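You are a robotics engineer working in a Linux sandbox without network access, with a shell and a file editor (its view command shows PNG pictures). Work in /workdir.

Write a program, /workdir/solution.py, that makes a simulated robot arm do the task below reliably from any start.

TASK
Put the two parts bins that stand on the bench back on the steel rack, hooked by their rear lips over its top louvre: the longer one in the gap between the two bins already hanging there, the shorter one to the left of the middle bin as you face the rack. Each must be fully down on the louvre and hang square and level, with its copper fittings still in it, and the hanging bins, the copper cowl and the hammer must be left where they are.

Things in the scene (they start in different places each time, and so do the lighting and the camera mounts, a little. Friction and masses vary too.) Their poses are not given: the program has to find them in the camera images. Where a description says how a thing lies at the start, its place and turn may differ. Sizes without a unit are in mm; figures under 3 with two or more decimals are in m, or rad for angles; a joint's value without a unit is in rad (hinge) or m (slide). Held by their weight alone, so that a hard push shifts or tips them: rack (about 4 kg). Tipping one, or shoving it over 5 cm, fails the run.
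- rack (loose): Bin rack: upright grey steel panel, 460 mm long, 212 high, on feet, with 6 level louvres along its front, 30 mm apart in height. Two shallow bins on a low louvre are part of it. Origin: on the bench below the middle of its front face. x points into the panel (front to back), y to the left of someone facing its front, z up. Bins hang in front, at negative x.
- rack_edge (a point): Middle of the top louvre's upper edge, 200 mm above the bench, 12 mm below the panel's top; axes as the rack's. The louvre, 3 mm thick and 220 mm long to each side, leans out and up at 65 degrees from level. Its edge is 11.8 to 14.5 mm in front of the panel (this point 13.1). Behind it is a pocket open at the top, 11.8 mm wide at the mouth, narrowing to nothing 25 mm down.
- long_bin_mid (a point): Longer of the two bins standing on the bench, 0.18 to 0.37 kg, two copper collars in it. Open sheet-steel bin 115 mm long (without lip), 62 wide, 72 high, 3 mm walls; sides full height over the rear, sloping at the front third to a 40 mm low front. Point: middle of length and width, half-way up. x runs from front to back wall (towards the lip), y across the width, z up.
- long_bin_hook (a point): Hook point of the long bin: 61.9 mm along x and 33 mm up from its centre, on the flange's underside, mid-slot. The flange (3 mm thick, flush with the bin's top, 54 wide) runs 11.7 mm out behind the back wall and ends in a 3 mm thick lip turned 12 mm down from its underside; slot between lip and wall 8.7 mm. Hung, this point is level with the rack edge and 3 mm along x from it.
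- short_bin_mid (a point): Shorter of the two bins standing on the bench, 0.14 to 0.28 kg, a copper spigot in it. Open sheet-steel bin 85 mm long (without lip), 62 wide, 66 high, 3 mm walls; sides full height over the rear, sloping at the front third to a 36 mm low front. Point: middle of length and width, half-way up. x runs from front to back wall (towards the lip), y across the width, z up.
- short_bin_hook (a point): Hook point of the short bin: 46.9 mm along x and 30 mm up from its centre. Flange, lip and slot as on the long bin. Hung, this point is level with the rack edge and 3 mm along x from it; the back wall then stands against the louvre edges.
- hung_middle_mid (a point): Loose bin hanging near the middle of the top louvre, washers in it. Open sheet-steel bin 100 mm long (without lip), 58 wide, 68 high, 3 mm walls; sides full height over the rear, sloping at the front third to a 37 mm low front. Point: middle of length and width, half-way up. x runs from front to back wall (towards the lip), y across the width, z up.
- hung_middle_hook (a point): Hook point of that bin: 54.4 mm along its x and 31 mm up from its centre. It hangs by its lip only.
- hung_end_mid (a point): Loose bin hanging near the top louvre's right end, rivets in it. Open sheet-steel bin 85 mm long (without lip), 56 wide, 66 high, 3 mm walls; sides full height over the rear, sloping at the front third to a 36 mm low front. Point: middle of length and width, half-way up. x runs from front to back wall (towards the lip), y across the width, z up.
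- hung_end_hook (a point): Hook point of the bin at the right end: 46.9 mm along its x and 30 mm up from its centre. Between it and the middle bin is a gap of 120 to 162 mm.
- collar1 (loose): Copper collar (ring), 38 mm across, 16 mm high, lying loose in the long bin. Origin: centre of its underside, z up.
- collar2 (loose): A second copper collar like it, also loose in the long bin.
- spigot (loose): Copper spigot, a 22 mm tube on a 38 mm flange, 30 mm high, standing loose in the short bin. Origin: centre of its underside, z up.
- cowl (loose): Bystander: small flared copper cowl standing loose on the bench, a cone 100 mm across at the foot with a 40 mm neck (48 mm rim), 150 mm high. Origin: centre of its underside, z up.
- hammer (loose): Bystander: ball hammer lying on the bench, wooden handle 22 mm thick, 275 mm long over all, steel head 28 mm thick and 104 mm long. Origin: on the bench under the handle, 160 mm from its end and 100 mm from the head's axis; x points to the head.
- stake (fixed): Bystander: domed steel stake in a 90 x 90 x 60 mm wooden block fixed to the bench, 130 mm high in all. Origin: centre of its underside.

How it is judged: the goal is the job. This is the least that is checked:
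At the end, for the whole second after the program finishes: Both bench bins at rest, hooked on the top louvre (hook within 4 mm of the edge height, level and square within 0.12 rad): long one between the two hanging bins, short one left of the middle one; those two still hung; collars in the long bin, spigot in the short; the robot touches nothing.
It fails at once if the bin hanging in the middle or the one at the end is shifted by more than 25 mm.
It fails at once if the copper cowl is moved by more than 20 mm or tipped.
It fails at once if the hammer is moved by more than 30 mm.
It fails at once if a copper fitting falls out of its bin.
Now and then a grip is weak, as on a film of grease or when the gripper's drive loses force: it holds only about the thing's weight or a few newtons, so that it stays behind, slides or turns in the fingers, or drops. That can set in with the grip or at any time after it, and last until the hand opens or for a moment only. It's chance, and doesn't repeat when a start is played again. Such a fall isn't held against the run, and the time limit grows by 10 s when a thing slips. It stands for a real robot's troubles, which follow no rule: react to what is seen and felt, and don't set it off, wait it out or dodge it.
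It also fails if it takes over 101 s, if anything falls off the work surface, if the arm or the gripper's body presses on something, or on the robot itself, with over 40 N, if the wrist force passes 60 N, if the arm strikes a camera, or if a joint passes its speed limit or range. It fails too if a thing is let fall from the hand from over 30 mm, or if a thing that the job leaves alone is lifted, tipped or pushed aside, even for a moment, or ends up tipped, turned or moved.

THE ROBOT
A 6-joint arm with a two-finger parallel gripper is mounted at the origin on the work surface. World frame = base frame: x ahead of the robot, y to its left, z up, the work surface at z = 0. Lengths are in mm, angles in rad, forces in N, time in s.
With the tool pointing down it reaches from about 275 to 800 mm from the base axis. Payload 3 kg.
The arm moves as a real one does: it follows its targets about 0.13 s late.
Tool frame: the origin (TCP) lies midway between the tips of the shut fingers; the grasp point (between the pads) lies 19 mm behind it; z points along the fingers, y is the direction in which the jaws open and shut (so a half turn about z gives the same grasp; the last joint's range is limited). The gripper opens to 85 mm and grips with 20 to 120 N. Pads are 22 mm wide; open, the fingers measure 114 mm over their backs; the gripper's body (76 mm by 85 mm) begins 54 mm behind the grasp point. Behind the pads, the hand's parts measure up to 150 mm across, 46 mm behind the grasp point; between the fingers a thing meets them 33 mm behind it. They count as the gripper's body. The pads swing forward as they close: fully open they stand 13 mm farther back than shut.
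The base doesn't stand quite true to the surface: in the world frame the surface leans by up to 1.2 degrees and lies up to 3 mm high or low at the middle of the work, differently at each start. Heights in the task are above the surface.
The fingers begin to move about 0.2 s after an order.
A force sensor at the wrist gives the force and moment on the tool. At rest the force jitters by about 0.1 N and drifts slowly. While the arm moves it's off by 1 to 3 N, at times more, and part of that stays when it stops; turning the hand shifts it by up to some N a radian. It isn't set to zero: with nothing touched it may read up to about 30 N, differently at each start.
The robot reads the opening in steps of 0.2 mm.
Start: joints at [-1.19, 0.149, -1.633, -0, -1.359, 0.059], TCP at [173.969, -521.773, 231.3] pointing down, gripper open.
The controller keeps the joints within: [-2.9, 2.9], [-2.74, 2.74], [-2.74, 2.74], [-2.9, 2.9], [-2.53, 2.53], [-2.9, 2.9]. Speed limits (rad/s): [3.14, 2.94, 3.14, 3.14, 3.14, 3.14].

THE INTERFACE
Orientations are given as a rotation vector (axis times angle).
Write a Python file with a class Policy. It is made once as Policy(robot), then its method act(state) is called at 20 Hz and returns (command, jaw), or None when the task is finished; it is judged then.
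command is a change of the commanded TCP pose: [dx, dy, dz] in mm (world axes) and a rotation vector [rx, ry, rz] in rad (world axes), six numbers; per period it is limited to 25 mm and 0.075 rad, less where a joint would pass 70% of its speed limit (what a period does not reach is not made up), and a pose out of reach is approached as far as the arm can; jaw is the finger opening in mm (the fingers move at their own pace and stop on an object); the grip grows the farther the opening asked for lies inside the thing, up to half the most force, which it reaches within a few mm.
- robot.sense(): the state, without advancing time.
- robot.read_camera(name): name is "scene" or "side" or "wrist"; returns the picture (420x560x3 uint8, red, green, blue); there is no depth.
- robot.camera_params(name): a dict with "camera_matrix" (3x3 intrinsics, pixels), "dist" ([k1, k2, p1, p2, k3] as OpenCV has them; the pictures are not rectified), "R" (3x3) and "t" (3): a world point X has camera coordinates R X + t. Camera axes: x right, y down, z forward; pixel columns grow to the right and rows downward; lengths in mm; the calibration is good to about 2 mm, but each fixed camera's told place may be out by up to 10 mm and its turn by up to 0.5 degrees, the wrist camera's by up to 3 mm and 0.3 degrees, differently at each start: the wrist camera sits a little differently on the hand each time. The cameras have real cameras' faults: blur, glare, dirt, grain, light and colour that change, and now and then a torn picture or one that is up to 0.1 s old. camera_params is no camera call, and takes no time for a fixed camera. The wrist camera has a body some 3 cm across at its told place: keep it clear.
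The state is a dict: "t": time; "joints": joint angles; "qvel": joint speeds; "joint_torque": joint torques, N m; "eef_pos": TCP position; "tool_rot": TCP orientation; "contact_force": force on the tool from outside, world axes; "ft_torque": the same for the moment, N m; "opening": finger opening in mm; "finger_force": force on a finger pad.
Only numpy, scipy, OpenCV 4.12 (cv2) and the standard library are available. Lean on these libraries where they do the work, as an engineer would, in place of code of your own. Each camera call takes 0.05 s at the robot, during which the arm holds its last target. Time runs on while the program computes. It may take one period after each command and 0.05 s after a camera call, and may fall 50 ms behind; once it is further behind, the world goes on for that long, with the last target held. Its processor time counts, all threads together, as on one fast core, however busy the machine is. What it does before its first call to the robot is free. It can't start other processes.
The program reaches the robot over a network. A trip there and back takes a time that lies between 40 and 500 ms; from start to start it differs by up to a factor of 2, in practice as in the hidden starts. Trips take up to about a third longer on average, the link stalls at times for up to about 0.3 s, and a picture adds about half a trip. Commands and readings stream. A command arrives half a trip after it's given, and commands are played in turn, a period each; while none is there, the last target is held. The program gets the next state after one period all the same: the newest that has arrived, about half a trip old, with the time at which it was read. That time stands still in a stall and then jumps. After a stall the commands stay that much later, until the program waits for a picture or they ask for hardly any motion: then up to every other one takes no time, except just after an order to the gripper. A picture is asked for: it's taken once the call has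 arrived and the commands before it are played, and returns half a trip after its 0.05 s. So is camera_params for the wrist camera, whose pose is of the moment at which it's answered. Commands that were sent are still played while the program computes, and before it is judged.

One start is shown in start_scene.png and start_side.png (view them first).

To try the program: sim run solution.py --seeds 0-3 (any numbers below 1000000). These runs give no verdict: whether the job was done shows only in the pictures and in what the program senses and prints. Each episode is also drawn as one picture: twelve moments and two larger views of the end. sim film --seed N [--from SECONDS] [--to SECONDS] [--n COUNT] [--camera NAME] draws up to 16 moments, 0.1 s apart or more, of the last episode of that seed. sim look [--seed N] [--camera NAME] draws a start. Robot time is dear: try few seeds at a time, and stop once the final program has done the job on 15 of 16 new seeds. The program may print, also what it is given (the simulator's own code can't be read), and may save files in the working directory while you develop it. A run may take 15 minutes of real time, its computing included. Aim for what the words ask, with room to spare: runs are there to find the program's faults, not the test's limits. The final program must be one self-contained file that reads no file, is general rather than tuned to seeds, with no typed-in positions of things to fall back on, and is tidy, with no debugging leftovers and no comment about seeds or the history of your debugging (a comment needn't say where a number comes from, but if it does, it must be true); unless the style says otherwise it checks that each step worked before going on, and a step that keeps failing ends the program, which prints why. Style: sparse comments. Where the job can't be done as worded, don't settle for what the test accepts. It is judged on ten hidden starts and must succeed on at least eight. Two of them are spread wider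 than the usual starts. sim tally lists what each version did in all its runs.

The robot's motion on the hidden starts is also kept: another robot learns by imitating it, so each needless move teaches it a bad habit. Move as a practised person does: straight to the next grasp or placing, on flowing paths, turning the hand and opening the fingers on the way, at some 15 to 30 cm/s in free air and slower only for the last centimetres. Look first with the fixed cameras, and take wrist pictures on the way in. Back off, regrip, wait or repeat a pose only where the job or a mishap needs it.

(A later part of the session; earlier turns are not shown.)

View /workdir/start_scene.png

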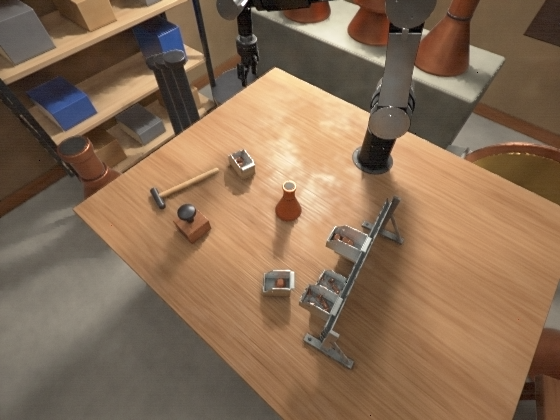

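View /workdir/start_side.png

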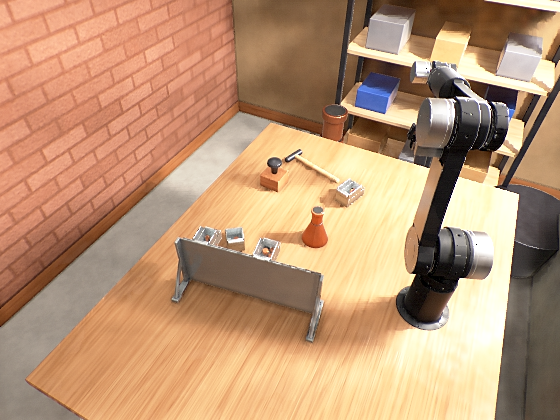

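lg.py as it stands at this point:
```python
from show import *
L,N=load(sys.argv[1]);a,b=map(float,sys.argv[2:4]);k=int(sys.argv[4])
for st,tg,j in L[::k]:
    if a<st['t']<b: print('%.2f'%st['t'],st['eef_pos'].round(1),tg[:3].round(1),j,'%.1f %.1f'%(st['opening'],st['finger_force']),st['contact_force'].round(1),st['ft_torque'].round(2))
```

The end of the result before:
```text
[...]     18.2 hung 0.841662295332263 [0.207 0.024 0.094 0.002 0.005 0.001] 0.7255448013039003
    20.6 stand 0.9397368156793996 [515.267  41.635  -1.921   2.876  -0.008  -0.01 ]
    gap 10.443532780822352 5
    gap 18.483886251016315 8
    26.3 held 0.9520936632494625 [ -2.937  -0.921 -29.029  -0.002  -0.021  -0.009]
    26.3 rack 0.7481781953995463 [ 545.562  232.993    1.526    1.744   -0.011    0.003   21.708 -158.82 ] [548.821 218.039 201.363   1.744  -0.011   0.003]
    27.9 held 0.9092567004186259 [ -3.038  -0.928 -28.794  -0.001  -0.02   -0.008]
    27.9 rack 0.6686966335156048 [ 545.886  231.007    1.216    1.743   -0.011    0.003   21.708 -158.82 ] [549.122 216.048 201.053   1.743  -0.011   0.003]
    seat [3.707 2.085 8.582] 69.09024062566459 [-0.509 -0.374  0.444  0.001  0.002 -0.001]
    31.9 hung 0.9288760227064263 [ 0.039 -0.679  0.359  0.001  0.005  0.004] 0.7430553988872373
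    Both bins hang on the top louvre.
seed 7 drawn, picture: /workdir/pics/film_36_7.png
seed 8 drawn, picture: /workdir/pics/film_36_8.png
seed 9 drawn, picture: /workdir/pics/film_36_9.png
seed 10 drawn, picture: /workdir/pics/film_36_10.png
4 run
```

View /workdir/pics/film_36_10.png

```bash
cd /workdir; python3 lg.py 9 27.3 29.6 2; echo; python3 lg.py 8 12 19.2 2;echo; python3 lg.py 10 20.5 24.5 3
```

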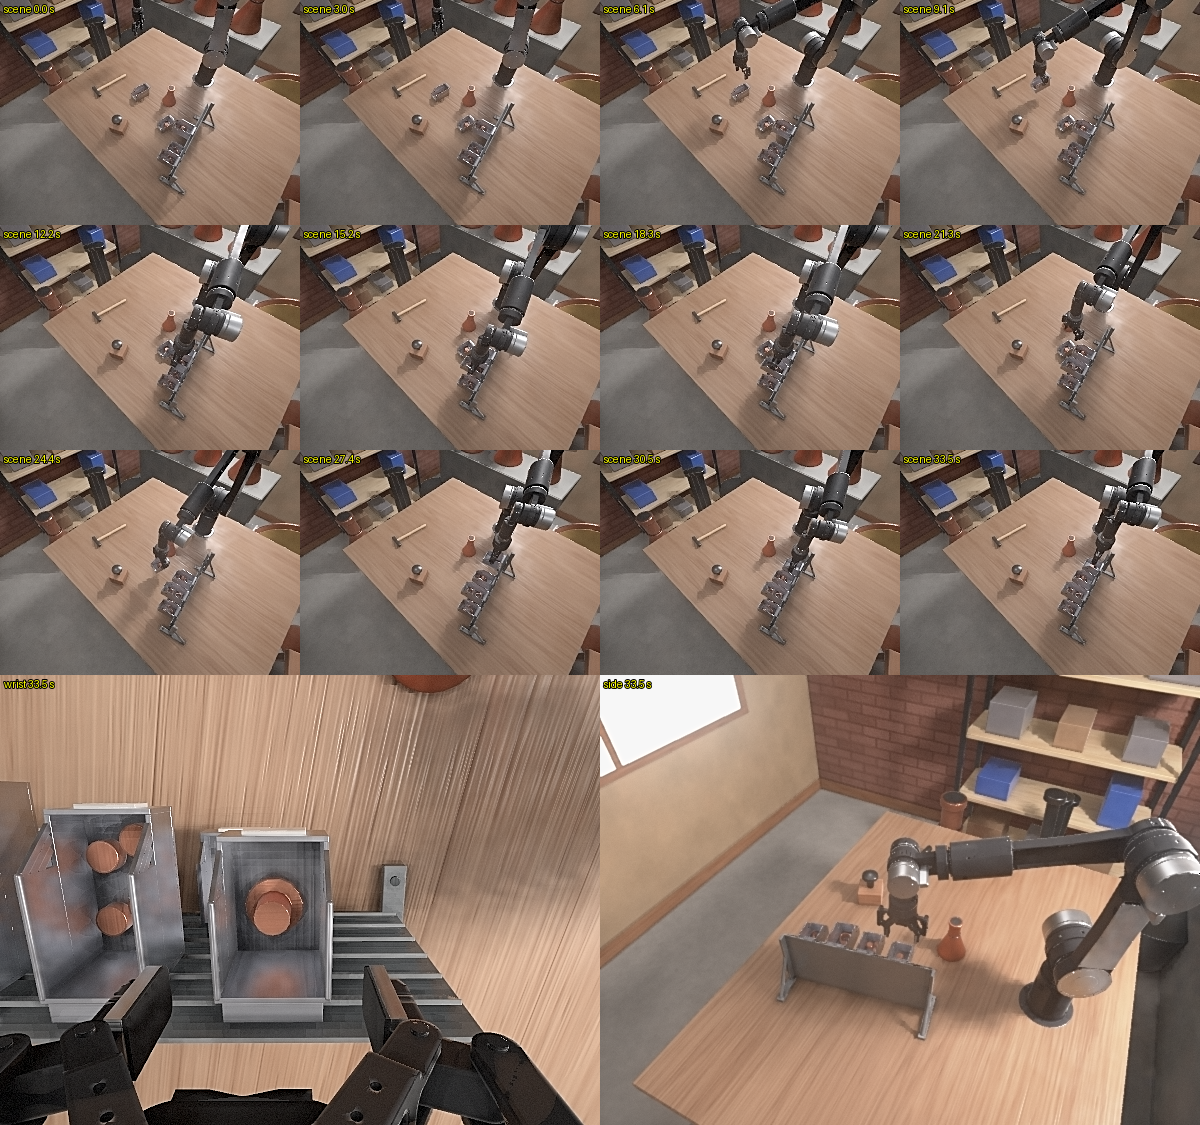

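```text
27.38 [577.7 294.6 184.6] [577.  296.2 183.1] 52.0 61.3 66.3 [-3.  -1.5 -6.6] [-0.05 -0.01  0.06]
27.49 [577.8 294.6 184.6] [576.3 299.7 180.3] 52.0 61.3 66.3 [-2.7 -1.7 -6.5] [-0.06 -0.01  0.04]
27.57 [577.7 294.6 184.5] [575.2 302.4 175.1] 52.0 61.3 66.3 [-2.6 -1.5 -6.6] [-0.04 -0.01  0.05]
27.68 [577.3 294.4 184. ] [574.9 303.1 170.9] 52.0 61.3 66.3 [-2.6 -1.5 -7. ] [-0.06 -0.    0.03]
27.80 [577.5 294.4 183.5] [574.7 303.4 168.4] 52.0 61.3 66.3 [-2.7 -1.7 -7.1] [-0.08  0.01  0.03]
27.86 [577.9 294.7 182.6] [574.4 303.9 166. ] 52.0 61.3 66.3 [-2.9 -1.8 -7.4] [-0.07  0.01  0.02]
27.99 [578.8 296.2 178.5] [574.1 304.5 163.7] 52.0 61.3 66.3 [-2.6 -2.6 -6.8] [-0.06 -0.05  0.04]
28.07 [578.  297.8 174.9] [574.  304.9 162.4] 52.0 61.3 66.3 [-2.9 -1.4 -7.9] [-0.07 -0.01  0.03]
28.19 [576.3 300.5 170.5] [573.9 304.9 162.2] 52.0 61.3 67.7 [-1.8 -4.9  7.2] [0.19 0.26 0.07]
28.30 [576.  302.5 169. ] [573.9 304.9 162.2] 52.0 61.3 66.4 [-2.4 -0.4 -6.3] [0.14 0.03 0.03]
28.38 [575.  303.3 166.1] [573.9 304.9 163.4] 52.0 61.3 66.3 [-3.3  1.1 -5.1] [0.51 0.19 0.04]
28.48 [574.  304.2 163.5] [574.  304.7 168.9] 52.0 61.3 66.4 [-3.5  0.9 -5.3] [0.43 0.19 0.04]
28.57 [573.9 304.6 162.6] [575.  302.6 178.2] 52.0 61.3 66.4 [-3.2  0.2 -6. ] [0.33 0.17 0.04]
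28.70 [573.9 304.7 162.6] [576.9 298.6 184.5] 52.0 61.3 66.4 [-3.5  0.2 -6. ] [0.29 0.2  0.07]
28.79 [573.9 304.7 162.6] [578.  296.3 186. ] 52.0 61.3 66.4 [-3.3  0.3 -6.1] [0.28 0.18 0.05]
28.87 [573.6 304.5 162.6] [578.1 296.  186.1] 52.0 61.3 66.3 [-2.4  1.1 -6.4] [0.49 0.01 0.01]
28.94 [571.6 303.3 164.1] [578.1 296.  186.1] 52.0 61.3 66.4 [-3.4 -2.2 -9.6] [-0.09  0.03  0.05]

12.44 [554.7 174.6 263.8] [554.3 175.  262.1] 52.0 61.1 66.3 [ 0.4 -0.2 -0.5] [ 0.05 -0.   -0.01]
12.53 [554.7 174.6 263.9] [553.5 175.7 256.4] 52.0 61.1 66.3 [ 0.3 -0.4 -0.7] [ 0.04 -0.02 -0.  ]
12.62 [554.7 174.6 263.9] [552.4 176.9 244.9] 52.0 61.1 66.3 [ 0.3 -0.1 -0.5] [ 0.05 -0.01  0.01]
12.73 [554.7 174.6 263.9] [551.7 178.  228. ] 52.0 61.1 66.3 [ 0.5 -0.2 -0.3] [ 0.04 -0.02  0.  ]
12.83 [554.7 174.7 263.9] [551.4 178.9 211.4] 52.0 61.1 66.3 [ 0.6 -0.5 -0.3] [ 0.   -0.03 -0.01]
12.94 [554.5 175.2 263.8] [551.1 179.4 200.1] 52.0 61.1 66.3 [ 0.4  0.4 -0.2] [ 0.04 -0.03  0.01]
13.02 [554.9 175.4 261.3] [551.  179.7 194.4] 52.0 61.1 66.3 [ 1.1 -0.8  0.4] [ 0.04 -0.02  0.01]
13.10 [554.7 176.2 252.1] [551.  179.8 193.1] 52.0 61.1 66.3 [0.7 0.4 0.1] [ 0.04 -0.05  0.01]
13.23 [552.2 177.6 228.6] [551.  179.8 193.1] 52.0 61.1 66.3 [-0.1 -0.6 -1.8] [ 0.04  0.01 -0.01]
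13.32 [551.3 178.3 213.5] [550.9 180.  192.9] 52.0 61.1 66.3 [ 0.2  1.3 -0.5] [ 0.05 -0.   -0.01]
14.02 [551.1 179.6 193.7] [550.4 182.  191. ] 52.0 61.1 66.3 [ 0.4  0.4 -0.3] [ 0.03 -0.01 -0.01]
14.07 [551.1 179.6 193.7] [549.2 185.6 186.9] 52.0 61.1 66.3 [ 0.2  0.4 -0.4] [ 0.03 -0.03  0.  ]
14.19 [551.1 179.6 193.6] [548.2 188.2 181.4] 52.0 61.1 66.3 [ 0.5  0.4 -0.4] [ 0.05 -0.01 -0.  ]
14.28 [551.1 179.6 193.6] [548.  188.8 177.5] 52.0 61.1 66.3 [ 0.6  0.4 -0.3] [ 0.04 -0.   -0.01]
14.38 [551.  180.1 193.4] [547.8 189.2 175.1] 52.0 61.1 66.3 [ 0.6  0.3 -0.3] [ 0.01 -0.01 -0.01]
14.52 [550.5 182.5 191.2] [547.6 189.7 172.7] 52.0 61.1 66.3 [ 0.8  0.2 -0.2] [ 0.01 -0.02 -0.01]
14.62 [549.5 185.5 186.7] [547.4 190.3 170.6] 52.0 61.1 66.3 [ 1.   0.4 -0.8] [ 0.04 -0.01 -0.02]
14.70 [548.5 187.5 182.3] [547.2 190.7 169.3] 52.0 61.1 66.3 [ 0.2 -0.1 -0.7] [ 0.05 -0.01 -0.01]
14.75 [547.9 188.3 180. ] [547.2 190.7 168.8] 52.0 61.1 66.3 [ 0.4  0.3 -1.4] [ 0.08  0.   -0.01]
14.91 [547.7 189.2 175.5] [547.2 190.7 168.2] 52.0 61.1 66.3 [-0.3 -0.  -1.3] [ 0.04  0.   -0.01]
15.00 [547.7 189.6 173.5] [547.2 190.7 167.6] 52.0 61.1 66.3 [ 0.  -0.2 -0.3] [ 0.04 -0.01  0.01]
15.05 [547.6 189.8 172.6] [547.2 190.7 167. ] 52.0 61.1 66.3 [ 0.2  0.2 -0.6] [ 0.02 -0.   -0.  ]
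15.20 [547.3 190.4 170.4] [547.2 190.7 166.4] 52.0 61.1 66.3 [ 0.3  0.2 -0.3] [ 0.05 -0.03 -0.01]
15.28 [547.2 190.6 169.7] [547.2 190.7 165.8] 52.0 61.1 66.3 [ 0.8  0.4 -0.2] [ 0.04 -0.   -0.01]
15.35 [547.2 190.6 169.3] [547.2 190.7 165.2] 52.0 61.1 66.3 [ 0.2  0.5 -0.1] [ 0.05 -0.01 -0.  ]
15.53 [547.2 190.6 168.3] [547.2 190.7 164.6] 52.0 61.1 66.3 [0.  0.2 0.2] [ 0.03 -0.03 -0.01]
15.60 [547.2 190.6 167.8] [547.2 190.7 164. ] 52.0 61.1 66.3 [ 0.3  0.2 -0.5] [ 0.04 -0.01 -0.02]
15.70 [547.2 190.7 167.3] [547.2 190.7 163.4] 52.0 61.1 66.3 [-0.4  1.9  0.9] [0.42 0.18 0.  ]
15.75 [547.3 190.7 167.1] [547.2 190.8 162.8] 52.0 61.1 66.4 [-1.   3.   1.8] [ 0.65  0.26 -0.01]
15.92 [547.4 190.8 166.4] [547.1 190.9 162.2] 52.0 61.1 66.7 [-2.5  6.3  4.9] [ 1.38  0.62 -0.  ]
16.00 [547.4 191.2 166. ] [547.1 191.  161.6] 52.0 61.1 66.8 [-1.5  5.3  3.2] [ 1.09  0.47 -0.02]
16.07 [547.3 191.3 165.4] [547.  191.1 161. ] 52.0 61.1 66.7 [-1.9  5.7  3.8] [ 1.23  0.5  -0.03]
16.18 [547.3 191.5 164.9] [547.  191.2 160.4] 52.0 61.1 66.7 [-2.3  6.3  4.6] [ 1.41  0.6  -0.01]
16.27 [547.3 191.7 164.4] [547.  191.3 160.1] 52.0 61.1 66.9 [-3.   6.1  6.5] [ 1.46  0.71 -0.01]
16.35 [547.3 191.7 164.3] [547.  191.3 160.1] 52.0 61.1 67.3 [-3.4  5.3  9.4] [1.36 0.86 0.06]
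17.06 [547.4 191.8 163.8] [547.  191.3 160.6] 75.0 61.1 69.1 [-7.1  1.  24.6] [0.82 1.71 0.27]
17.18 [547.4 191.8 163.8] [547.  191.3 161.1] 75.0 61.1 69.1 [-6.7  0.8 24.7] [0.83 1.72 0.27]
17.27 [547.4 191.8 163.8] [547.  191.3 161.1] 75.0 61.1 69.1 [-7.   0.8 24.8] [0.83 1.74 0.27]
17.35 [547.4 191.8 163.8] [547.  191.3 161.1] 75.0 61.1 69.1 [-6.8  0.7 24.5] [0.82 1.74 0.27]
17.45 [547.4 191.8 163.8] [547.  191.3 161.1] 75.0 61.1 69.1 [-6.9  0.8 24.8] [0.82 1.72 0.29]
17.53 [547.4 191.9 163.8] [547.  191.3 162.4] 75.0 61.8 28.4 [-4.7  4.  15.5] [1.07 1.12 0.15]
17.60 [547.6 191.8 162.8] [547.  191.3 167.3] 75.0 70.5 0.0 [-0.2  0.1  3.1] [ 0.07 -0.02 -0.01]
17.76 [547.2 191.6 161.7] [547.  191.3 175.5] 75.0 75.0 0.0 [0.2 0.2 3.6] [ 0.05 -0.02  0.  ]
17.84 [547.2 191.6 161.7] [547.  191.3 188.3] 75.0 75.0 0.0 [0.2 0.3 3.4] [ 0.06  0.01 -0.01]
17.90 [547.2 191.6 161.7] [547.  191.3 206.1] 75.0 75.0 0.0 [0.1 0.1 3.6] [ 0.03 -0.    0.01]
18.07 [547.2 191.6 161.7] [547.  191.3 222.9] 75.0 75.0 0.0 [0.1 0.  3.4] [ 0.05 -0.01  0.  ]
18.13 [547.2 191.6 161.7] [547.  191.3 234.2] 75.0 75.0 0.0 [ 0.1 -0.1  3.5] [ 0.03 -0.02 -0.01]
18.27 [543.9 190.3 162.1] [547.  191.3 239.9] 75.0 75.0 0.0 [ 0.5 -0.3  2.4] [ 0.05 -0.    0.01]
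18.36 [543.3 190.1 169.2] [547.  191.3 241.1] 75.0 75.0 0.0 [-0.1  0.5  3.2] [ 0.04 -0.01 -0.01]
18.45 [545.  190.8 184.2] [547.  191.3 241.1] 75.0 75.0 0.0 [ 0.6 -0.6  3.9] [ 0.07 -0.02 -0.02]
18.56 [546.3 191.4 205.4] [546.9 191.  241.1] 82.0 75.0 0.0 [ 0.8 -0.2  4.8] [ 0.05 -0.   -0.  ]

20.77 [511.2  53.  211.4] [511.9  52.9 209.4] 82.0 81.9 0.0 [1.9 5.4 4.5] [-0.2   0.16 -0.12]
20.92 [511.1  52.9 211.2] [520.5  48.9 204.2] 82.0 81.9 0.0 [1.7 5.2 4.3] [-0.19  0.17 -0.12]
21.06 [511.1  53.  211.1] [539.4  40.3 192.8] 82.0 81.9 0.0 [2.1 5.6 4.6] [-0.19  0.18 -0.11]
21.22 [511.7  52.2 210.9] [559.   31.3 175.2] 82.0 81.9 0.0 [2.  5.3 5.4] [-0.18  0.2  -0.13]
21.32 [514.8  49.7 206.3] [566.9  27.7 148.8] 82.0 81.9 0.0 [1.2 5.2 5.1] [-0.18  0.24 -0.11]
21.45 [528.6  44.3 199. ] [567.4  27.5 111.9] 82.0 81.9 0.0 [2.9 6.5 4.3] [-0.18  0.17 -0.1 ]
21.64 [552.5  33.4 180.9] [567.4  27.5  74.1] 82.0 81.9 0.0 [1.2 5.6 4.9] [-0.22  0.14 -0.12]
21.79 [565.   27.9 157.7] [563.5  28.5  47.2] 82.0 81.9 0.0 [2.  5.7 3. ] [-0.25  0.17 -0.14]
21.97 [571.8  27.1 121.7] [546.8  33.1  32.6] 82.0 81.9 0.0 [2.2 4.9 4.7] [-0.19  0.18 -0.14]
22.11 [571.1  27.   85.4] [525.1  39.   28.2] 82.0 81.9 0.0 [1.9 5.1 4.6] [-0.18  0.19 -0.14]
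22.23 [569.4  26.9  61.8] [512.8  42.3  26.5] 82.0 81.9 0.0 [2.7 6.  3.6] [-0.2   0.19 -0.12]
22.39 [557.2  26.3  38.2] [509.5  43.2  26.1] 82.0 81.9 0.0 [2.4 6.1 4.3] [-0.24  0.13 -0.12]
22.56 [531.6  31.4  25.4] [509.5  43.2  28.2] 52.0 81.9 0.0 [2.  5.  3.1] [-0.2   0.21 -0.1 ]
22.70 [517.6  36.   24.6] [509.5  43.2  30.3] 52.0 81.9 0.0 [1.9 5.1 3.8] [-0.19  0.17 -0.13]
22.81 [512.4  38.4  25.4] [509.5  43.2  31. ] 52.0 81.9 0.0 [ 5.  -2.9  3.8] [-0.94 -0.1  -0.42]
22.98 [511.2  39.4  26.5] [509.5  43.2  31. ] 52.0 81.9 0.0 [ 4.1 -3.7  1.2] [-1.21  0.03 -0.36]
23.16 [512.3  40.2  28.8] [509.5  43.   31.2] 52.0 61.3 68.4 [5.4 2.8 4.6] [-0.46 -0.1  -0.18]
23.45 [511.2  40.8  30.3] [510.3  38.5  36.3] 52.0 61.3 69.0 [ 2.9 -3.4 -1.1] [-1.16  0.11 -0.26]
23.57 [511.2  40.8  30.3] [512.7  25.5  50.7] 52.0 61.3 69.0 [ 3.3 -3.6 -1.3] [-1.15  0.1  -0.25]
23.73 [511.2  40.8  30.3] [516.3   5.3  73.5] 52.0 61.3 69.0 [ 3.2 -3.1 -1.3] [-1.15  0.11 -0.26]
23.90 [509.8  40.4  32.7] [518.6 -10.7  95. ] 52.0 61.3 68.8 [ 3.4  0.7 -0.9] [-0.81  0.13 -0.22]
24.05 [507.8  31.5  42.9] [518.2 -17.5 114.4] 52.0 61.3 68.3 [1.8 4.8 1.3] [-0.13  0.2  -0.12]
24.20 [514.   12.1  66.7] [515.  -14.8 131.2] 52.0 61.3 68.3 [1.5 5.4 2.8] [-0.21  0.15 -0.13]
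24.33 [517.6  -4.4  87.4] [508.9  -2.7 145.4] 52.0 61.3 68.3 [2.9 4.4 3.2] [-0.23  0.16 -0.13]
```

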